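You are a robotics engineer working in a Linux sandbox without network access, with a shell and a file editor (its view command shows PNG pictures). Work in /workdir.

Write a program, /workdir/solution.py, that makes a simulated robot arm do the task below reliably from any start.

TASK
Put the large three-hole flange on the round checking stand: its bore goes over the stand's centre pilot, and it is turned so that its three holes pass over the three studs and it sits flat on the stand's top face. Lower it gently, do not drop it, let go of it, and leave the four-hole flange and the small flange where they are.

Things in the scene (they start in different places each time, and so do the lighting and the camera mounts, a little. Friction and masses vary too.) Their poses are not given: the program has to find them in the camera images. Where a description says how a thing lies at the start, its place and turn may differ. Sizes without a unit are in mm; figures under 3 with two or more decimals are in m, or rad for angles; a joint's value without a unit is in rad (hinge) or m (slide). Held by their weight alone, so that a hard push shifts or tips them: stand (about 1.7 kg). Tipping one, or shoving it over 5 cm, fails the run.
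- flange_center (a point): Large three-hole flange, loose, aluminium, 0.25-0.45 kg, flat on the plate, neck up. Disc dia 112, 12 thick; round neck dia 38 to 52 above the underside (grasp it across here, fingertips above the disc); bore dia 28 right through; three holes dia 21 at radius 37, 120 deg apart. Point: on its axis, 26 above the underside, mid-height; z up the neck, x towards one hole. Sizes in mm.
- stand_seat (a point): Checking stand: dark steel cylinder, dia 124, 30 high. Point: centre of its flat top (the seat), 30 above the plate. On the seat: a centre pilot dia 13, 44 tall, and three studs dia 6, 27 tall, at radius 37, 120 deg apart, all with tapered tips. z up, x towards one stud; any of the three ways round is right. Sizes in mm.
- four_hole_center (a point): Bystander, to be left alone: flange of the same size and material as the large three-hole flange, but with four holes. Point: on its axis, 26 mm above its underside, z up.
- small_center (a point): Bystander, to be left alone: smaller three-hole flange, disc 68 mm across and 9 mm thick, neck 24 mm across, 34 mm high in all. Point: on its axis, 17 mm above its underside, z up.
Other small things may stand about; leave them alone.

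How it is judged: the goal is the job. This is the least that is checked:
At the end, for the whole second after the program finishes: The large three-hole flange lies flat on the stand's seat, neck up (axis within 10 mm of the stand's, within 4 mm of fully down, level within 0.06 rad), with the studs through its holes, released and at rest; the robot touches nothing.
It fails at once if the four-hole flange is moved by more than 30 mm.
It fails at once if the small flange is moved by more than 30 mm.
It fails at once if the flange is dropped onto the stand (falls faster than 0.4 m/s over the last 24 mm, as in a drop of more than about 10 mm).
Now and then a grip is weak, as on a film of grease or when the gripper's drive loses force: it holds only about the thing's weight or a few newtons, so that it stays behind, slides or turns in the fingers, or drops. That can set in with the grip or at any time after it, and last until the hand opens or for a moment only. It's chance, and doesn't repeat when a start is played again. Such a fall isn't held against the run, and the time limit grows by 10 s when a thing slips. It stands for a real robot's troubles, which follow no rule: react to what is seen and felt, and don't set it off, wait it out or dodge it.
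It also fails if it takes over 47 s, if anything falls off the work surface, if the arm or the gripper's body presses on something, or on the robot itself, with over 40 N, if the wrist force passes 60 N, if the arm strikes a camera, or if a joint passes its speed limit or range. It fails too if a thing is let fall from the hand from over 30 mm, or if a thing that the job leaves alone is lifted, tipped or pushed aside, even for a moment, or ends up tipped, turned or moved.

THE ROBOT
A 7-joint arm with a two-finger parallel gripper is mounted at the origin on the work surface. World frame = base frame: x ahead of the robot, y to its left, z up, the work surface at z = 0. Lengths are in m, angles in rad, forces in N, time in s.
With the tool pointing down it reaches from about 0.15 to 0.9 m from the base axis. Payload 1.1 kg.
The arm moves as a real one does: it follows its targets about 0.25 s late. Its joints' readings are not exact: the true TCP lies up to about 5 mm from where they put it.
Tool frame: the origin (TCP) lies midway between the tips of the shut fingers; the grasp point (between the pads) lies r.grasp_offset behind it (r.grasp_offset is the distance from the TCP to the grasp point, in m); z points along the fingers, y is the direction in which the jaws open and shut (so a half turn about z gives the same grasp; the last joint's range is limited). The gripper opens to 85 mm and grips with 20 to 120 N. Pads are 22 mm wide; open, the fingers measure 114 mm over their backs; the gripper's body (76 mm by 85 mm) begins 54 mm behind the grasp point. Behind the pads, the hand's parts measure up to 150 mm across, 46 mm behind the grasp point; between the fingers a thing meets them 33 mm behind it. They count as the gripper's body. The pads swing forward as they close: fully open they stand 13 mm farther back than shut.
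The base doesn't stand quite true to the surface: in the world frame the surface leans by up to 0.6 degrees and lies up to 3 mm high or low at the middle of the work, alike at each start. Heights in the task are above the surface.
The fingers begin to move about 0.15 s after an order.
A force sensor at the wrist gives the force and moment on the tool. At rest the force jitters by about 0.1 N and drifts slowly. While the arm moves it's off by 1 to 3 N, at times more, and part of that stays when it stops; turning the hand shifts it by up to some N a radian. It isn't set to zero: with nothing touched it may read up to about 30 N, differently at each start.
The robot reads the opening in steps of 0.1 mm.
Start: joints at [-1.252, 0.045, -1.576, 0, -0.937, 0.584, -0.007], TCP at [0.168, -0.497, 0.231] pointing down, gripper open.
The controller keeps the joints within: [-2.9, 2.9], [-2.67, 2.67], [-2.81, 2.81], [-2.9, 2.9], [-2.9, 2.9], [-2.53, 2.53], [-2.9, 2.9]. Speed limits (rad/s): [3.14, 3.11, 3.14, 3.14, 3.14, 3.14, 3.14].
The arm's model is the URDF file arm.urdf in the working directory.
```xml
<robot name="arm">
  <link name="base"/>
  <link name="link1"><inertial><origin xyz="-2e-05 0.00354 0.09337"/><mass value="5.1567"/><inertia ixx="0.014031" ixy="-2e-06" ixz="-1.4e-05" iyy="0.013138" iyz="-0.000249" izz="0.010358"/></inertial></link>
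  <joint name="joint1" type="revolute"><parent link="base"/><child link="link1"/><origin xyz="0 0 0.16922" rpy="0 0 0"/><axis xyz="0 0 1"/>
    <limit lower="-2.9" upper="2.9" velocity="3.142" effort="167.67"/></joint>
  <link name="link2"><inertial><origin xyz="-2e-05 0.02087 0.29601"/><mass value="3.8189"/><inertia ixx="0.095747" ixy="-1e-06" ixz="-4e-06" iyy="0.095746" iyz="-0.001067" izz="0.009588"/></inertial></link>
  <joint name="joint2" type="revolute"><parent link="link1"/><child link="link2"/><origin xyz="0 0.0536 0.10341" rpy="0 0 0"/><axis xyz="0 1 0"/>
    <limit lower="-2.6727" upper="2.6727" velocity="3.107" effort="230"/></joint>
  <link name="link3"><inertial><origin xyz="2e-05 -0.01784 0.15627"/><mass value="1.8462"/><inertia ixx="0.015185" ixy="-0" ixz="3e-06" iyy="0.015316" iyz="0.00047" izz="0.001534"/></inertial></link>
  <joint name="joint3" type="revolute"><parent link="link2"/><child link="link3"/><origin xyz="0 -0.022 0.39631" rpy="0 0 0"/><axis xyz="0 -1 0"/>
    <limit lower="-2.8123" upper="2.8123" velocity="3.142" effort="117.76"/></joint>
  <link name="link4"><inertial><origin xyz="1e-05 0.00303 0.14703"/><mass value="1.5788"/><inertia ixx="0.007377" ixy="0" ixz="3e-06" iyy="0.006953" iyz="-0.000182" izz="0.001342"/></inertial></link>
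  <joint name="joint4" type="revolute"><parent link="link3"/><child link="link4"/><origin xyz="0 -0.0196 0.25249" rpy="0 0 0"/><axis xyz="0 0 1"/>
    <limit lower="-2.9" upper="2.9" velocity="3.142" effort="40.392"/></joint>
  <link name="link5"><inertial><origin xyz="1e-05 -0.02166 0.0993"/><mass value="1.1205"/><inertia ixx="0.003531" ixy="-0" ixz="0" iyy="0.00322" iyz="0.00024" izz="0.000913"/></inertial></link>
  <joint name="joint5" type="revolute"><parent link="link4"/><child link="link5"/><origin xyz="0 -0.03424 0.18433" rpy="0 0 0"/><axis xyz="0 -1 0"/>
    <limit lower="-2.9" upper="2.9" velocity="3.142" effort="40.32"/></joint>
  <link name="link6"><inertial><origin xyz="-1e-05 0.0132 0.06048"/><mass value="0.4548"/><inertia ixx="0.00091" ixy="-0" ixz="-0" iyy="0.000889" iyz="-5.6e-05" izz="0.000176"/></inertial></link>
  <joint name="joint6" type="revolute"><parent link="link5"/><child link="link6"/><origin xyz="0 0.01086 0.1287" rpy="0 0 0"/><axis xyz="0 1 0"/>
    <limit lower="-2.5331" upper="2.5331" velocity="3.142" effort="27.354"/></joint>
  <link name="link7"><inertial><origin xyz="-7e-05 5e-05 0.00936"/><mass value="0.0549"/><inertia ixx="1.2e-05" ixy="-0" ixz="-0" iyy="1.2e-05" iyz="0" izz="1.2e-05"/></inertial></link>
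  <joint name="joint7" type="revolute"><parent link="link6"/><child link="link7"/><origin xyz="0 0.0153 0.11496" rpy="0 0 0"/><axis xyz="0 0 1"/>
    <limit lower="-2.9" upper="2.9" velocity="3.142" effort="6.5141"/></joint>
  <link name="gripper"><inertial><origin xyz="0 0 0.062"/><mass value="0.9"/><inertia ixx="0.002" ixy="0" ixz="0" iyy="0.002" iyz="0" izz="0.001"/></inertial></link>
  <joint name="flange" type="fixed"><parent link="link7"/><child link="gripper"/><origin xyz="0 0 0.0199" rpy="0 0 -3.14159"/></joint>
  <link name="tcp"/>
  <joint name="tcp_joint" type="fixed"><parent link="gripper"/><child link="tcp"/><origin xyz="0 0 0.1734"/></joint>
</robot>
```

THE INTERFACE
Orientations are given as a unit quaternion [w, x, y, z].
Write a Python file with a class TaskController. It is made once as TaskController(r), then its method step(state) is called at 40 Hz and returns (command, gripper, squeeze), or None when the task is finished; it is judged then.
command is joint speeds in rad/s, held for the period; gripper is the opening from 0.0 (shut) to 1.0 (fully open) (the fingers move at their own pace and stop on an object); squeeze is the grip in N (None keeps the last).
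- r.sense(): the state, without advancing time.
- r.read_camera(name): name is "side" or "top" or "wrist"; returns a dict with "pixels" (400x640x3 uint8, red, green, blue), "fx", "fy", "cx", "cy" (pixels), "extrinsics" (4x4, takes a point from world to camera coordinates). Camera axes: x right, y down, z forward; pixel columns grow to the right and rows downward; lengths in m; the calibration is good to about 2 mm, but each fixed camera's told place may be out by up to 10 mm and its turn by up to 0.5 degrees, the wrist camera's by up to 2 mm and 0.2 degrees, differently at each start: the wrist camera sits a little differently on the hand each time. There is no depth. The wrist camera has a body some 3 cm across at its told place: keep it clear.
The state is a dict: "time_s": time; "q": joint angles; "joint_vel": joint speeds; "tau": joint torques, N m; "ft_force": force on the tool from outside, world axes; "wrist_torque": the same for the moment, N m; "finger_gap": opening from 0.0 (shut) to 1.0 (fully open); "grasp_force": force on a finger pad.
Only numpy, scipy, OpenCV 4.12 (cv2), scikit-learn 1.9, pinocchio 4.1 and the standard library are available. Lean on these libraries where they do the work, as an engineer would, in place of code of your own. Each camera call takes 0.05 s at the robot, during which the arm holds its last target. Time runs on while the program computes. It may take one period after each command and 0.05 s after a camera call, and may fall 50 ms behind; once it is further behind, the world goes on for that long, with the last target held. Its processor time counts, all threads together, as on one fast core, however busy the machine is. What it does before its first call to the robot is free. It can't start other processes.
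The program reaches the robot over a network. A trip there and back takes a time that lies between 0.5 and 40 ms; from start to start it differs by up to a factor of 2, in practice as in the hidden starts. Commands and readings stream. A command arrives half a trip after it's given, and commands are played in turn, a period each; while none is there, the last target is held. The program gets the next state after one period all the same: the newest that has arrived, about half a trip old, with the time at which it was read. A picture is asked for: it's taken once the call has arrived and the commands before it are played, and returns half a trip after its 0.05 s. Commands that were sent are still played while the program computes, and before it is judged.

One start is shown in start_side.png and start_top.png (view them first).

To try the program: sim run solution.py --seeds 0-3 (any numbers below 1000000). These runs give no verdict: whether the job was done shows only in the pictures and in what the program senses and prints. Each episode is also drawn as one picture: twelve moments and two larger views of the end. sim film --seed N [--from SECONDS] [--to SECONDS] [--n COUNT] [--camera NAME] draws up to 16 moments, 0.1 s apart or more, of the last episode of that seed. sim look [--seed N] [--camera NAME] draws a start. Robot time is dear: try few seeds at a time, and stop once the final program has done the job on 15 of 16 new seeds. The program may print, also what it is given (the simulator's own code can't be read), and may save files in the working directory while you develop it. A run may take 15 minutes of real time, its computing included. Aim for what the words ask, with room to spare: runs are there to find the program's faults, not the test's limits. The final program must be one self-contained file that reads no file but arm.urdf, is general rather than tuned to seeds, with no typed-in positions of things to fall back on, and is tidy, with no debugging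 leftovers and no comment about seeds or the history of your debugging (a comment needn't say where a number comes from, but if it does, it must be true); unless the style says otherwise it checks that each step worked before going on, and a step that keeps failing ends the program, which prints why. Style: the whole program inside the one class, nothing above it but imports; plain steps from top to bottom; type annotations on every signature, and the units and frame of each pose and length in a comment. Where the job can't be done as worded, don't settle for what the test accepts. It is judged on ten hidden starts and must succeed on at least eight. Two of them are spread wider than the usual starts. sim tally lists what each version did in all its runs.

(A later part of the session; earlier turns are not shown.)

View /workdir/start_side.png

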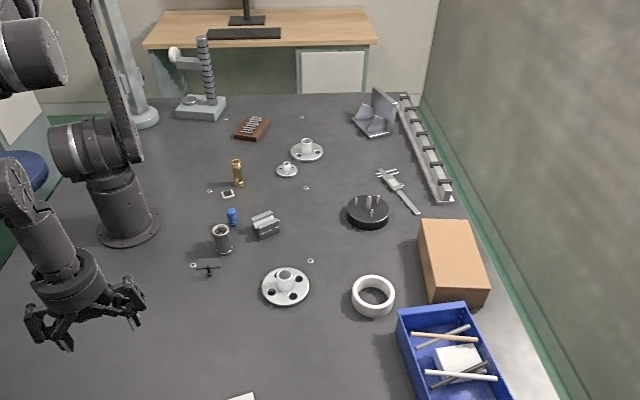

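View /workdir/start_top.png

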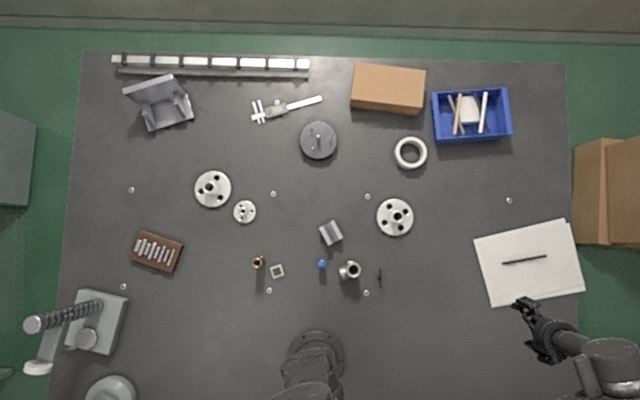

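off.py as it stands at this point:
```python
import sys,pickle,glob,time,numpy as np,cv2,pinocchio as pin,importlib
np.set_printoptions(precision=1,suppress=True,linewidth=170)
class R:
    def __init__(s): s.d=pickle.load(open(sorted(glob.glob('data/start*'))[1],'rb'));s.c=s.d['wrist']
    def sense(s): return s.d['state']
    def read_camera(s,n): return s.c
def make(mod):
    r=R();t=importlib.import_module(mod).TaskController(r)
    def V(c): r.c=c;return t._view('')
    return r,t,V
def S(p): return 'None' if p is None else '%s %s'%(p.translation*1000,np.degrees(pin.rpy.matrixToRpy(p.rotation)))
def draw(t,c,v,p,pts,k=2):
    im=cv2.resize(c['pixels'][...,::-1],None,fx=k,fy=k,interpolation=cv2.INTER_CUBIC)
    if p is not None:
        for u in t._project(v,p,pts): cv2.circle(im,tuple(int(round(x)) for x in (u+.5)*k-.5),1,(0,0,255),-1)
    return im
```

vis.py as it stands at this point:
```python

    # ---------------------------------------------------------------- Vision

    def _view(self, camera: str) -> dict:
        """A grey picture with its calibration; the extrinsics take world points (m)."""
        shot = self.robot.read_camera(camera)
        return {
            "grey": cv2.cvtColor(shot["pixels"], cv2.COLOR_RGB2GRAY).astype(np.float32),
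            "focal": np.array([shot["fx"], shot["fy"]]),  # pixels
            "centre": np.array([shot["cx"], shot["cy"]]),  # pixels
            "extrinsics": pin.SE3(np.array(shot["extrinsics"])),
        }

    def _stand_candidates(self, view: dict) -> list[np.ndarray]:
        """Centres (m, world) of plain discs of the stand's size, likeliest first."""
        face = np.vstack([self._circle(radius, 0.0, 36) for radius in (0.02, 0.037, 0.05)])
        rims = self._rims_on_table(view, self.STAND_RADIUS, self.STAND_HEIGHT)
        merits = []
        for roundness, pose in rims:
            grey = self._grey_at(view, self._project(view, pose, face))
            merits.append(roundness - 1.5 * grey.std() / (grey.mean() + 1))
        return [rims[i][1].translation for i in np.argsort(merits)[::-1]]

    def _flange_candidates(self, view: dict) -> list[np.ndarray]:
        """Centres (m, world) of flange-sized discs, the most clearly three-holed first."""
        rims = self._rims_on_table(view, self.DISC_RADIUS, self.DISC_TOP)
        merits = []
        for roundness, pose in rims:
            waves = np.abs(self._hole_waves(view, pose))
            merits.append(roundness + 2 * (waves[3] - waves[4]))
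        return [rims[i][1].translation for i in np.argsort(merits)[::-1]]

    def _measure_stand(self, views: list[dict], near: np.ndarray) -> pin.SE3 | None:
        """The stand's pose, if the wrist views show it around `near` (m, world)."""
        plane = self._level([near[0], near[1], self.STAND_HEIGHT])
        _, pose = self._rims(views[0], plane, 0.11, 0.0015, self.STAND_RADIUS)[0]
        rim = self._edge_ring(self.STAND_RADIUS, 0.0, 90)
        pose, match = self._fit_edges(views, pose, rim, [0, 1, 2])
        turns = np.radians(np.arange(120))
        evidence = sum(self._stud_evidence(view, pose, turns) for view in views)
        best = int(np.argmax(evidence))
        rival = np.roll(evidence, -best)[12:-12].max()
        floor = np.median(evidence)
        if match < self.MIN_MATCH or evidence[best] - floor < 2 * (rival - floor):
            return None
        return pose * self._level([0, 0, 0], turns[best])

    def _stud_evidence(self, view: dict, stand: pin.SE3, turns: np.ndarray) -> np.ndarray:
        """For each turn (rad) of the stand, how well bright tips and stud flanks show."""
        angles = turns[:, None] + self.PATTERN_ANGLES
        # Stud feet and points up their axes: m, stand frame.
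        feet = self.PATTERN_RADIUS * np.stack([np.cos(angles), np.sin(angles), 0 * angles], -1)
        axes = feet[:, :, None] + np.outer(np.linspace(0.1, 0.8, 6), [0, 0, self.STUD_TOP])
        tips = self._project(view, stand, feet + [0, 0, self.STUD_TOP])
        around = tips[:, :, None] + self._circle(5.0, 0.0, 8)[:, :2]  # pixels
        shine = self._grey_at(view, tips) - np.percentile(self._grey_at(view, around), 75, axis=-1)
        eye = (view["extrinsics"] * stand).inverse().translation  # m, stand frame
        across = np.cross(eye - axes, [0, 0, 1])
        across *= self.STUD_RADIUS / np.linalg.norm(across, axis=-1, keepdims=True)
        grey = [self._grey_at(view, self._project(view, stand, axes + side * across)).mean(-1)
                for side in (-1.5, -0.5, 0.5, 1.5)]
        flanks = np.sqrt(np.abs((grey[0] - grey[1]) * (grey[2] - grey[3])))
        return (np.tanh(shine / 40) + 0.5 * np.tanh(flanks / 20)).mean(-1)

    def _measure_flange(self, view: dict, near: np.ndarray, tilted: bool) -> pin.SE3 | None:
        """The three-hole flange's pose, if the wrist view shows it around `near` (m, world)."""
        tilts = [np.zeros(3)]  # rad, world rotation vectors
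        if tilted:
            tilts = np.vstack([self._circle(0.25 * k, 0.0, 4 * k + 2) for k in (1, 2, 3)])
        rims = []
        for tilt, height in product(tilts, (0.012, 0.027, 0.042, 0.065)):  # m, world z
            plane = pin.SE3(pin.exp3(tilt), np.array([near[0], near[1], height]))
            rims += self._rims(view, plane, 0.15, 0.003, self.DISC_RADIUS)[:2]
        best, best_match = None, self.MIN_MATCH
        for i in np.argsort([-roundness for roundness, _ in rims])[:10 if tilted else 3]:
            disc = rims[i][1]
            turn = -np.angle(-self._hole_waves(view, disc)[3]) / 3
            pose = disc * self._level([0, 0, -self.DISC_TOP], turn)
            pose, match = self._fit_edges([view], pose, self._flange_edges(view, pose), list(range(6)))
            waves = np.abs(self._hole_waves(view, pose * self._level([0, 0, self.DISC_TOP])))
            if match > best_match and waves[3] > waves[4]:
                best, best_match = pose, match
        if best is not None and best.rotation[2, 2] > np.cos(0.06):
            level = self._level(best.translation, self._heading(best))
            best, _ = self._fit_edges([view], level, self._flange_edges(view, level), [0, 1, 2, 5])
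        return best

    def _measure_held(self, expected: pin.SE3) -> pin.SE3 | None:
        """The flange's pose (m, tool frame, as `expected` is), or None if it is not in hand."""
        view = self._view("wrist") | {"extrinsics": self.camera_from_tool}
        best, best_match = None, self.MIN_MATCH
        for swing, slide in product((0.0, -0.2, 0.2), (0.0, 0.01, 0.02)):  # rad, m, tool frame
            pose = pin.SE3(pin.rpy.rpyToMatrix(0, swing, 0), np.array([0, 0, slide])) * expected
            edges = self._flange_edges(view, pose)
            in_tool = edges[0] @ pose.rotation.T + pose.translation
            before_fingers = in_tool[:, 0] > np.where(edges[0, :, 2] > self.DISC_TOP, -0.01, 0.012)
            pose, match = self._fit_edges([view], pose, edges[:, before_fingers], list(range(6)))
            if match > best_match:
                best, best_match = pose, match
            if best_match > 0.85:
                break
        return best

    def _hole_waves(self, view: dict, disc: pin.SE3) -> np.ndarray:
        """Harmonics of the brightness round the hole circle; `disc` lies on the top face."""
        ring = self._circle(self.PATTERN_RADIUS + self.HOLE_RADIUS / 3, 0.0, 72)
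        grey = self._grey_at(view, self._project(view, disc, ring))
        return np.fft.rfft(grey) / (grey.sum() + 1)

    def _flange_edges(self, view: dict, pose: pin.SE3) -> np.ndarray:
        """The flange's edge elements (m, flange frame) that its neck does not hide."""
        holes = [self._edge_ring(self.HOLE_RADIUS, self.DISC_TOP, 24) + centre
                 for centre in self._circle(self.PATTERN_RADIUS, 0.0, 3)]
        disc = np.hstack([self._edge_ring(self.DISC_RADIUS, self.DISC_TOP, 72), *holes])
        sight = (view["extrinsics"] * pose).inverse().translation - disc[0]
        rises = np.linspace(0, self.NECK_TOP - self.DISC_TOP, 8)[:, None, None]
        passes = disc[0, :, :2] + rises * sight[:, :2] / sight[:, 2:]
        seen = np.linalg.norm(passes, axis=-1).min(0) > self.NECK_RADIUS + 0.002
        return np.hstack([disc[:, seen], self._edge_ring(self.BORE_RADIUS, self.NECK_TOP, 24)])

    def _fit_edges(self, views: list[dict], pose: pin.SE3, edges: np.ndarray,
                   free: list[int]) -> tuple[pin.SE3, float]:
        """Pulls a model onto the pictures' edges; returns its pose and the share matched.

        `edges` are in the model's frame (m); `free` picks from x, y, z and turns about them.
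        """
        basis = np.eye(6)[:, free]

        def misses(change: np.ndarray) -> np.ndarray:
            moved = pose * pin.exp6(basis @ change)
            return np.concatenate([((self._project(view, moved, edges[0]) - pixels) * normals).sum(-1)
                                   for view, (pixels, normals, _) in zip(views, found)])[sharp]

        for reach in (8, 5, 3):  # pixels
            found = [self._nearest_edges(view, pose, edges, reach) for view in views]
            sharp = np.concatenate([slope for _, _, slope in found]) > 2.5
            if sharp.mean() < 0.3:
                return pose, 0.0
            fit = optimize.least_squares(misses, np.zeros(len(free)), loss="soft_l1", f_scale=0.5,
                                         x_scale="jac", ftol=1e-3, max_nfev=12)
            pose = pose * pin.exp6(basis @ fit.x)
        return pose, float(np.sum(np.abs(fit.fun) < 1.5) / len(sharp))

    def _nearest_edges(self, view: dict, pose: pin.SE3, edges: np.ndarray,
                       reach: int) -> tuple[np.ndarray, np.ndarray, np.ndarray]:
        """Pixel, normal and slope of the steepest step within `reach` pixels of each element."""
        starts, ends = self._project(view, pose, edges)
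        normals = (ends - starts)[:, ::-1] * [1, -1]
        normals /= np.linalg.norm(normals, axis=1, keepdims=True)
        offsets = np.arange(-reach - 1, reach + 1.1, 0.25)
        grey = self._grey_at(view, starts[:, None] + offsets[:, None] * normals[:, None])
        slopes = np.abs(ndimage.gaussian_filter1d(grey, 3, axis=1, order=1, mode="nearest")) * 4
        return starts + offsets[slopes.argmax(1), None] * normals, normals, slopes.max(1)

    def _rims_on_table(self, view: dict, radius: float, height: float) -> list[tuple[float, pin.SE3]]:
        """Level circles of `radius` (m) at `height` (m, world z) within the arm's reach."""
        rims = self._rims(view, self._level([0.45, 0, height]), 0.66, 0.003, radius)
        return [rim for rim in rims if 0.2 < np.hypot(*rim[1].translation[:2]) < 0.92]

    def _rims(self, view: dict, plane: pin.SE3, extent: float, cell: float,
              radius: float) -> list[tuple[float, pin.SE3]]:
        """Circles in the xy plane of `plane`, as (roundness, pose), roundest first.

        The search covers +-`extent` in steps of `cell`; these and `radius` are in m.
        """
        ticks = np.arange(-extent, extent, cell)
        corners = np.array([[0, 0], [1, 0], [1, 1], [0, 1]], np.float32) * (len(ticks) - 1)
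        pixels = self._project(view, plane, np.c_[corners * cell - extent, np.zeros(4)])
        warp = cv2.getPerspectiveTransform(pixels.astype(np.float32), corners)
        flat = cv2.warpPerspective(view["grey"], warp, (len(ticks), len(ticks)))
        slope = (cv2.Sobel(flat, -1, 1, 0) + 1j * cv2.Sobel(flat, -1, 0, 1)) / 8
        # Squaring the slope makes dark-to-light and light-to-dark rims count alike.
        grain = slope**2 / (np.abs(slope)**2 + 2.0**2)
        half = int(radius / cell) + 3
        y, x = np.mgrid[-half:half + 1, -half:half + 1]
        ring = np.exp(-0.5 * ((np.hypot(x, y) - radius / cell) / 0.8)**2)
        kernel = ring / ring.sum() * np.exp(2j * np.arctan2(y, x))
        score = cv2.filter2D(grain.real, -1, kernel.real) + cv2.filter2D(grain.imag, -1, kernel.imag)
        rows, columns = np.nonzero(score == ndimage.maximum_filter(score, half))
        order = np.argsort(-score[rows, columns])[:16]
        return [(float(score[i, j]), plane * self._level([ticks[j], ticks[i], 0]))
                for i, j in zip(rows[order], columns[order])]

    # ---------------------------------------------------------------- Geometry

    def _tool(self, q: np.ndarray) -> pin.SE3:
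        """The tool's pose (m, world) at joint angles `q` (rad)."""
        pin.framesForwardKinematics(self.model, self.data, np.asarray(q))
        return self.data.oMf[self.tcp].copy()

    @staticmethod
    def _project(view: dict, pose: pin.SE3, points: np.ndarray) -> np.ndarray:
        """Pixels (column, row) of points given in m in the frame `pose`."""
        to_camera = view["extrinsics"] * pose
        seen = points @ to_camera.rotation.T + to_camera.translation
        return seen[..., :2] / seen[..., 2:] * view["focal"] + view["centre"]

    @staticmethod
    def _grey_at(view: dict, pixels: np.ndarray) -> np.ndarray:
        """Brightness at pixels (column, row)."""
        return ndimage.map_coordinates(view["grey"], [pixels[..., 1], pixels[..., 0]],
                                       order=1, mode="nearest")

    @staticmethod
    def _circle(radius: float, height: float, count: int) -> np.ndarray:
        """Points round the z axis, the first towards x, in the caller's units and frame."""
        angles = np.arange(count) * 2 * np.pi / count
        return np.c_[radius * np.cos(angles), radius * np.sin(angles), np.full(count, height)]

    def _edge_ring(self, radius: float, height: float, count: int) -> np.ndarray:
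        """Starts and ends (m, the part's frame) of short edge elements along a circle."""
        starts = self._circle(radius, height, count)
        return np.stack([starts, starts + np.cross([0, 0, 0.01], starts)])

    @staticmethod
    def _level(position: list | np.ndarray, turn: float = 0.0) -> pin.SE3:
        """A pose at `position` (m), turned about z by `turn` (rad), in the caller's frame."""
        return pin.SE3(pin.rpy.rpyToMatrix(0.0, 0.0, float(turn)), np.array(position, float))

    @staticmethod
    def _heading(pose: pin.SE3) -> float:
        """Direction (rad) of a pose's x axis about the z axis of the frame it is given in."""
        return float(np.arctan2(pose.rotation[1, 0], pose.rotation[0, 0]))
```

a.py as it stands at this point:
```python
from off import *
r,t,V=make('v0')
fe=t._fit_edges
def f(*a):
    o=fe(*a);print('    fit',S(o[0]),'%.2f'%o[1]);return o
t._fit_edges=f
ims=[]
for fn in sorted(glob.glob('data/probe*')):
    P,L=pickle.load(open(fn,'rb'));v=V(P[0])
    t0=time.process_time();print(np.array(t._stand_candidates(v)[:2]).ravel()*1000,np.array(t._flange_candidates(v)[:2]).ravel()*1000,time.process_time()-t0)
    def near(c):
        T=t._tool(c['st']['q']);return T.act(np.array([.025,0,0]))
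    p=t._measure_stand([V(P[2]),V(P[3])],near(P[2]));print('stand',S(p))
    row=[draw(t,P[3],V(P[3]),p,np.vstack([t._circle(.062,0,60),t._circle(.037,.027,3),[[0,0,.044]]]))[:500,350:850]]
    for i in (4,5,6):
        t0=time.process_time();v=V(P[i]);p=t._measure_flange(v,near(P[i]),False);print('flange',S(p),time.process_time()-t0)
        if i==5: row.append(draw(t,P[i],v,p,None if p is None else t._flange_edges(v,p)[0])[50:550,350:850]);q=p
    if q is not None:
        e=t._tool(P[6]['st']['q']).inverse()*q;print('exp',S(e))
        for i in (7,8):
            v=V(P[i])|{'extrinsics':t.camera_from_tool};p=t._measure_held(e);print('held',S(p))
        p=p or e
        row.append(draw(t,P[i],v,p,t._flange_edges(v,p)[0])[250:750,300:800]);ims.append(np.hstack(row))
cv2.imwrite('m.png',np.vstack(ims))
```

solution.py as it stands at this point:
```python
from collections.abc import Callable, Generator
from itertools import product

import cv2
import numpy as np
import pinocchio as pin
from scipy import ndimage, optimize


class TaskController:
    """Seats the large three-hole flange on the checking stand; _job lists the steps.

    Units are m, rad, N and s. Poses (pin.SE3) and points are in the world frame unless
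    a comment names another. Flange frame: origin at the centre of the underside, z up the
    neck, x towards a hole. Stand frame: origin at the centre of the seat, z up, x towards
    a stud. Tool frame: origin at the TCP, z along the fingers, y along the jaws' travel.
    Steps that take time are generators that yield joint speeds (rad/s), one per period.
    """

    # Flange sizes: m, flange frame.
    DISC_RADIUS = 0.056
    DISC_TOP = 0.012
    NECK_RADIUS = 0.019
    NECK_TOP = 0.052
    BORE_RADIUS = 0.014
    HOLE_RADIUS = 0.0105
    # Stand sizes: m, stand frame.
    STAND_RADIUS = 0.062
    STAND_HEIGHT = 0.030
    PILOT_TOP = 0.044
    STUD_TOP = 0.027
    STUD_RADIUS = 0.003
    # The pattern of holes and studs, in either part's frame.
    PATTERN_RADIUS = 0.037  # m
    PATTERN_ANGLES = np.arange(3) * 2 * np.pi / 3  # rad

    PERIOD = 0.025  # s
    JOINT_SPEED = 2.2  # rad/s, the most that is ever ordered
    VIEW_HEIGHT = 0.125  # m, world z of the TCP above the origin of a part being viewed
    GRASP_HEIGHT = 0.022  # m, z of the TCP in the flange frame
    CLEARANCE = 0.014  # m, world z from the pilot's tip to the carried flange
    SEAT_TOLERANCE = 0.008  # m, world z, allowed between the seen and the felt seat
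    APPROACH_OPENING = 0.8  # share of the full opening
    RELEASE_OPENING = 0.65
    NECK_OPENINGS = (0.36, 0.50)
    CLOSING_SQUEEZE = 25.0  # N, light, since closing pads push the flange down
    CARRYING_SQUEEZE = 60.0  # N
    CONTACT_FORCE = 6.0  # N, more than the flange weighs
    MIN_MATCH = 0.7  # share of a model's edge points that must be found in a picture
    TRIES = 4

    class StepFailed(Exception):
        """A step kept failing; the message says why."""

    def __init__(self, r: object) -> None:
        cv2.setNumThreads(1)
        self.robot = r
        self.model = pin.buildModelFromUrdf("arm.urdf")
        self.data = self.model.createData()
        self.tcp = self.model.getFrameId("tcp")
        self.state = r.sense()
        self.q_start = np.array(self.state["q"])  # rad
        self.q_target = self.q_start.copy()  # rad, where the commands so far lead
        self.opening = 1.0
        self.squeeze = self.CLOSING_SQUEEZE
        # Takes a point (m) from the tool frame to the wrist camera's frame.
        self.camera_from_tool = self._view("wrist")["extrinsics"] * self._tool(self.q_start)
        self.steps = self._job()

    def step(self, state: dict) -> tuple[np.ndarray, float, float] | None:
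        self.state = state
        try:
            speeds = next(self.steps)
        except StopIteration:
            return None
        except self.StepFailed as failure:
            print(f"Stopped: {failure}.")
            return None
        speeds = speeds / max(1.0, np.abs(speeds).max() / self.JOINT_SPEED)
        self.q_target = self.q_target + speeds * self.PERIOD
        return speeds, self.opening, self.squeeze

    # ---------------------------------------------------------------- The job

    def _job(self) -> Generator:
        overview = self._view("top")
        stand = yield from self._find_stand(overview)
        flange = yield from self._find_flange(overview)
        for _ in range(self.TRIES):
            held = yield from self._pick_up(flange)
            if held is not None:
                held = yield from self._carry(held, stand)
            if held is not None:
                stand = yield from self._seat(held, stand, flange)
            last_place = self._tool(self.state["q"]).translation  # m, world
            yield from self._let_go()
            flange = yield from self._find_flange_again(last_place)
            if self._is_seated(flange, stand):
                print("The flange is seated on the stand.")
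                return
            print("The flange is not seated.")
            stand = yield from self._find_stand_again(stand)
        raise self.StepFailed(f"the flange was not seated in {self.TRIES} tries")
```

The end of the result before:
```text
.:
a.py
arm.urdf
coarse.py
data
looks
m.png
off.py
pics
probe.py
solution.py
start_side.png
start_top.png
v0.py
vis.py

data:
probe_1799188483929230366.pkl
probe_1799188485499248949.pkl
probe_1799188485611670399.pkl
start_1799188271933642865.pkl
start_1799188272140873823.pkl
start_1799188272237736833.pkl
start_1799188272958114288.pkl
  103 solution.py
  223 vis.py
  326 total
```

```bash
cd /workdir; cat > b.py <<'E'
from off import *
from scipy import ndimage,optimize
r,t,V=make('v0')
for fn,c0 in zip(sorted(glob.glob('data/probe*'))[1:],([.5866,.0321,.02],[.512,-.0944,.02])):
    P,L=pickle.load(open(fn,'rb'));U=[]
    for i in (2,3):
        v=V(P[i]);g=v['grey'];d=cv2.GaussianBlur(g,(0,0),1.5)-cv2.GaussianBlur(g,(0,0),4)
        u=t._project(v,t._level(c0),np.zeros(3));y,x=np.mgrid[:400,:640];d[np.hypot(x-u[0],y-u[1])>(68 if i==2 else 82)]=0
        pk=np.argwhere(d==ndimage.maximum_filter(d,15));pk=pk[np.argsort(-d[tuple(pk.T)])][:5];print(d[tuple(pk.T)]);pk=pk[:4]
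        pts=np.array([np.array(ndimage.center_of_mass(np.maximum(d[a-5:a+6,b-5:b+6],0)))[::-1]+[b-5,a-5] for a,b in pk])
        M=np.vstack([t._circle(.037,.027,3),[[0,0,.044]]])
        def res(x):
            q=t._project(v,t._level(x[:3],x[3]),M);return (q-pts[np.linalg.norm(q[:,None]-pts,axis=-1).argmin(1)]).ravel()
        f=min((optimize.least_squares(res,[*c0,a]) for a in (0,.5,1,1.5)),key=lambda f:f.cost);print(f.x[:3]*1000,np.degrees(f.x[3])%120,f.fun)
        p=t._level(f.x[:3],f.x[3])
        print(np.array([t._grey_at(v,t._project(v,p,t._circle(R/1000,0,200))).mean() for R in np.arange(57,66,.5)]))
        print(S(v['extrinsics']*t._tool(P[i]['st']['q'])),S(t.camera_from_tool))
E
python b.py
```

```text
[63.8 62.6 59.6 57.7 18.4]
[588.   32.   29.4] 40.436983722825055 [-0.1  0.1 -0.1  0.1 -0.1  0.1  0.2 -0.2]
[140.8 137.4 128.1 114.9 102.4  95.8  95.3  98.3 101.8 104.1 105.  105.6 106.5 107.5 108.5 109.5 110.6 111.8]
[-24.3  31.1 159.7] [ -0.1  17.3 -90.1] [-24.3  31.1 159.7] [ -0.1  17.3 -90.1]
[68.9 63.1 62.1 59.1 24.1]
[587.9  31.6  29.6] 40.4325442881363 [-0.3  0.4 -0.1  0.3 -0.1  0.5  0.5 -1.1]
[131.9 128.9 119.1 105.1  93.4  89.9  93.7  99.2 102.7 103.5 103.6 104.3 105.2 106.3 107.6 108.8 109.9 110.9]
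[-24.3  31.1 159.8] [ -0.1  17.3 -90.1] [-24.3  31.1 159.7] [ -0.1  17.3 -90.1]
[93.2 80.5 77.8 71.2 11.2]
[512.7 -94.8  29.1] 1.2664847188202657 [-0.2  0.2 -0.3 -0.  -0.1 -0.   0.5 -0.1]
[120.  117.1 106.4  90.7  78.4  75.8  81.3  89.4  96.5 100.3 101.2 100.9 101.2 102.3 103.6 104.7 105.8 106.9]
[-24.3  31.1 159.7] [ -0.1  17.3 -90.1] [-24.3  31.1 159.7] [ -0.1  17.3 -90.1]
[94.8 88.9 84.9 61.  12.9]
[512.4 -95.   29. ] 1.3313205785238722 [-0.5  0.2 -0.6  0.1 -0.5 -0.   1.4 -0.2]
[119.1 115.7 103.2  86.6  76.3  77.5  86.5  96.3 102.2 103.3 102.5 102.3 103.1 104.4 106.  107.4 108.4 109.5]
[-24.3  31.1 159.8] [ -0.1  17.3 -90.1] [-24.3  31.1 159.7] [ -0.1  17.3 -90.1]
```

```bash
cd /workdir; python - <<'E'
import re
s=open('vis.py').read()
a=s.index('    def _measure_stand');b=s.index('    def _measure_flange')
s=s[:a]+'''    def _measure_stand(self, view: dict, near: np.ndarray) -> pin.SE3 | None:
        """The stand's pose, if the wrist view shows it around `near` (m, world).

        The rim gives its rough place, the bright tips of the pilot and studs the rest.
        """
        plane = self._level([near[0], near[1], self.STAND_HEIGHT])
        _, rough = self._rims(view, plane, 0.11, 0.002, self.SEAT_RADIUS)[0]
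        spots = cv2.GaussianBlur(view["grey"], (0, 0), 1.5) - cv2.GaussianBlur(view["grey"], (0, 0), 4)
        spot_view = view | {"grey": spots}
        studs = self._circle(self.PATTERN_RADIUS, self.STUD_TOP, 3)  # m, stand frame
        tips = np.vstack([studs, [0, 0, self.PILOT_TOP]])  # m, stand frame
        across = np.linspace(-0.004, 0.004, 5)  # m
        shifts = np.array(list(product(across, across, (-0.007, 0, 0.007))))  # m, stand frame

        def shine(pose: pin.SE3, points: np.ndarray) -> np.ndarray:
            return self._grey_at(spot_view, self._project(view, pose, points))

        def dullness(change: np.ndarray) -> float:
            return -np.arcsinh(shine(start * self._level(change[:3], change[3]), tips) / 10).sum()

        turned = [rough * self._level([0, 0, 0], turn) for turn in np.radians(range(0, 120, 2))]
        scores = np.array([np.tanh(shine(pose, tips + shifts[:, None]) / 20).sum(1) for pose in turned])
        i, j = np.unravel_index(scores.argmax(), scores.shape)
        start = turned[i] * self._level(shifts[j])
        simplex = np.vstack([np.zeros(4), np.diag([0.001, 0.001, 0.004, 0.02])])  # m, m, m, rad
        change = optimize.minimize(dullness, simplex[0], method="Nelder-Mead",
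                                   options={"initial_simplex": simplex, "fatol": 1e-3}).x
        stand = start * self._level(change[:3], change[3])
        grain = np.median(np.abs(shine(stand, self._circle(self.PATTERN_RADIUS, 0.0, 60))))
        at_height = abs(stand.translation[2] - self.STAND_HEIGHT) < 0.015
        return stand if at_height and shine(stand, tips).min() > 5 + 3 * grain else None

'''+s[b:]
s=s.replace('self.STAND_RADIUS','self.SEAT_RADIUS')
s=s.replace('self._fit_edges([view], pose, self._flange_edges(view, pose), list(range(6)))','self._fit_edges(view, pose, self._flange_edges(view, pose), np.eye(3))')
s=s.replace('self._fit_edges([view], level, self._flange_edges(view, level), [0, 1, 2, 5])','self._fit_edges(view, level, self._flange_edges(view, level), self.UP[None])')
s=s.replace('''            pose, match = self._fit_edges([view], pose, edges[:, before_fingers], list(range(6)))
''','''            neck_and_jaw_axes = np.array([self.UP, pose.rotation[1]])  # flange frame
            pose, match = self._fit_edges(view, pose, edges[:, before_fingers], neck_and_jaw_axes)
''')
a=s.index('    def _fit_edges');b=s.index('    def _rims_on_table')
s=s[:a]+'''    def _fit_edges(self, view: dict, pose: pin.SE3, edges: np.ndarray,
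                   axes: np.ndarray) -> tuple[pin.SE3, float]:
        """Pulls the flange onto the picture's edges; returns its pose and the share matched.

        It may shift freely and turn about `axes`; these and `edges` (m) are in its own frame.
        """
        basis = linalg.block_diag(np.eye(3), axes.T)

        def misses(change: np.ndarray) -> np.ndarray:
            moved = self._project(view, pose * pin.exp6(basis @ change), edges[0])
            return ((moved - pixels) * normals).sum(1)[sharp]

        for reach in (10, 6, 4, 3):  # pixels
            pixels, normals, sharp = self._nearest_edges(view, pose, edges, reach)
            if sharp.sum() < 25:
                return pose, 0.0
            fit = optimize.least_squares(misses, np.zeros(basis.shape[1]), loss="soft_l1",
                                         f_scale=0.5, x_scale="jac", ftol=1e-3, max_nfev=12)
            pose = pose * pin.exp6(basis @ fit.x)
        pixel_size = (view["extrinsics"] * pose).translation[2] / view["focal"][0]  # m
        return pose, float(np.sum(np.abs(fit.fun) * pixel_size < 0.0012) / len(sharp))

    def _nearest_edges(self, view: dict, pose: pin.SE3, edges: np.ndarray,
                       reach: int) -> tuple[np.ndarray, np.ndarray, np.ndarray]:
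        """The steepest fall from bright metal to dark within `reach` pixels of each element.

        Returns the pixels, the normals there, and which of the falls are sharp.
        """
        starts, ends = self._project(view, pose, edges)
        normals = (ends - starts)[:, ::-1] * [-1, 1]
        normals /= np.linalg.norm(normals, axis=1, keepdims=True)
        offsets = np.arange(-reach - 1, reach + 1.1, 0.25)  # pixels
        grey = self._grey_at(view, starts[:, None] + offsets[:, None] * normals[:, None])
        falls = -4 * ndimage.gaussian_filter1d(grey, 3, axis=1, order=1, mode="nearest")
        return starts + offsets[falls.argmax(1), None] * normals, normals, falls.max(1) > 2.5

'''+s[b:]
s=s.replace('''count: int) -> np.ndarray:
        """Starts and ends (m, the part's frame) of short edge elements along a circle."""''','''count: int, hole: bool) -> np.ndarray:
        """Starts and ends (m, flange frame) of a circle's edge elements, metal on their left."""''')
s=s.replace('np.cross([0, 0, 0.01], starts)','np.cross(self.UP, starts) * (-0.01 if hole else 0.01)')
s=s.replace('DISC_TOP, 24)','DISC_TOP, 24, True)').replace('DISC_TOP, 72)','DISC_TOP, 72, False)').replace('NECK_TOP, 24)','NECK_TOP, 24, True)')
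open('vis.py','w').write(s)
s=open('solution.py').read()
s=s.replace('import ndimage','import linalg, ndimage').replace('DISC_RADIUS = 0.056','DISC_RADIUS = 0.055  # of the top face, inside its chamfer').replace('STAND_RADIUS = 0.062','SEAT_RADIUS = 0.060  # where the chamfered rim shows').replace("    STUD_RADIUS = 0.003\n","").replace("    PERIOD =","    UP = np.array([0.0, 0.0, 1.0])\n    PERIOD =")
open('head.py','w').write(s)
s=open('a.py').read().replace("[V(P[2]),V(P[3])]","V(P[2])")
s+='''
C=[dict(r.d['top'],pixels=cv2.imread(f'looks/top_{i}.png')[...,::-1].copy()) for i in range(10,50)];I=[]
for c in C:
    v=V(c);im=c['pixels'][...,::-1].copy()
    for p,col in ((t._stand_candidates(v)[0],(0,255,0)),(t._flange_candidates(v)[0],(0,0,255))):
        cv2.circle(im,tuple(int(x) for x in t._project(v,pin.SE3.Identity(),p)),24,col,1)
    I.append(im[90:290,150:470])
cv2.imwrite('m2.png',np.vstack([np.hstack(I[i:i+5]) for i in range(0,40,5)]))
'''
open('a.py','w').write(s)
E
cat head.py vis.py > v0.py; OMP_NUM_THREADS=1 python a.py
```

View /workdir/m2.png

```text
[ 609.  198.   30.  519. -201.   30.] [ 522. -204.   12.  645. -291.   12.] 0.06877370400000005
stand None
    fit [ 524.1 -200.1    3.5] [-0.4  0.1 56.4] 0.99
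    fit [ 524.1 -200.1    3.6] [-0.4  0.1 56.4] 0.99
    fit [ 524.1 -200.1    3.5] [-0.4  0.1 56.4] 0.99
    fit [ 524.1 -200.     3.5] [ 0.  -0.  56.4] 0.99
flange [ 524.1 -200.     3.5] [ 0.  -0.  56.4] 0.06140495699999993
    fit [618.5 198.6   3. ] [-0.2 -0.  44.1] 0.74
    fit [618.5 198.6   3. ] [-0.2 -0.  44.1] 0.74
    fit [618.6 198.7   3. ] [-0.2 -0.3 14. ] 0.70
flange None 0.048544845
    fit [619.  199.5   1.7] [ 0.5 -0.3 64.2] 0.67
    fit [618.8 199.5   1.7] [  0.1   0.5 -46.6] 0.77
    fit [625.3 195.5  31.3] [-1.5 -4.2 10.5] 0.32
flange None 0.05102479999999987
[576.  45.  30. 459. 336.  30.] [ 456.  348.   12.  669. -249.   12.] 0.05494411300000013
stand [588.1  32.2  29.1] [ 0.  -0.  40.5]
    fit [616.5 293.    0.4] [ 0.1 -0.3  1.8] 0.74
    fit [616.5 293.    0.4] [ 0.1 -0.3  1.8] 0.74
    fit [616.3 293.    0.6] [ 0.1 -0.1 -3.7] 0.63
flange None 0.05144705900000002
    fit [467.6 332.6  -1.4] [  0.2   0.2 -54.8] 0.96
    fit [467.6 332.6  -1.4] [  0.2   0.2 -54.8] 0.96
    fit [467.6 332.6  -1.3] [  0.3   0.2 -54.8] 0.96
    fit [467.6 332.5  -1.4] [  0.    0.  -54.8] 0.96
flange [467.6 332.5  -1.4] [  0.    0.  -54.8] 0.051230008000000105
    fit [467.8 332.8  -1.6] [  0.5  -0.1 -54.8] 0.93
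    fit [476.7 329.9  13.6] [ -3.   -4.8 -47.6] 0.47
    fit [609.3 288.4  -3.3] [ 0.7  1.  -9.4] 0.41
    fit [467.5 332.7  -1.9] [  0.    0.  -54.7] 0.93
flange [467.5 332.7  -1.9] [  0.    0.  -54.7] 0.05626455400000019
exp [-1.6 -0.  24.6] [179.9  -0.   90.3]
    fit [-1.7  0.1 20.4] [175.5  -0.   89.9] 0.82
    fit [-1.7  0.1 20.1] [175.3   0.1  89.9] 0.82
    fit [-1.7  0.2 21.1] [175.9   0.2  89.5] 0.86
held [-1.7  0.2 21.1] [175.9   0.2  89.5]
    fit [-2.5 -1.  21.8] [175.3   0.   91.3] 0.83
    fit [-2.8 -1.  21.3] [174.9   0.1  91.6] 0.85
    fit [-2.  -0.5 23.1] [178.    0.3  91. ] 0.92
held [-2.  -0.5 23.1] [178.    0.3  91. ]
[ 465. -222.   30.  489.  177.   30.] [ 495.  183.   12.  615. -297.   12.] 0.05331106100000005
stand [512.7 -94.6  28.7] [ 0.  -0.   0.9]
    fit [ 471.5 -244.     4.1] [-0.7 -0.6  2.3] 0.77
    fit [ 471.5 -244.     4.1] [-0.7 -0.5  2.4] 0.75
    fit [ 471.4 -244.     4.1] [-0.7 -0.5  2.3] 0.76
flange None 0.04668210500000014
    fit [508.5 168.2  -0.7] [ 0.1 -0.7 -5.4] 0.99
    fit [508.5 168.2  -0.6] [ 0.1 -0.7 -5.4] 0.98
    fit [508.5 168.2  -0.7] [ 0.1 -0.7 -5.4] 1.00
    fit [508.3 168.2  -0.9] [ 0.   0.  -5.4] 1.00
flange [508.3 168.2  -0.9] [ 0.   0.  -5.4] 0.05041568799999996
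    fit [508.8 168.7  -0.5] [-0.1 -0.4 -5.5] 0.88
    fit [508.8 168.7  -0.4] [-0.2 -0.2 -5.5] 0.88
    fit [513.9 172.1  30.1] [  3.3   1.1 -11.2] 0.40
    fit [508.6 168.7  -0.6] [ 0.   0.  -5.6] 0.82
flange [508.6 168.7  -0.6] [ 0.   0.  -5.6] 0.05506298199999993
exp [-2.5 -0.9 24. ] [180.   -0.1  23.6]
    fit [-2.4 -0.3 19.6] [178.4  -3.8  22.9] 0.90
held [-2.4 -0.3 19.6] [178.4  -3.8  22.9]
    fit [-2.6 -0.5 20. ] [178.5  -3.6  22.7] 0.91
held [-2.6 -0.5 20. ] [178.5  -3.6  22.7]
```

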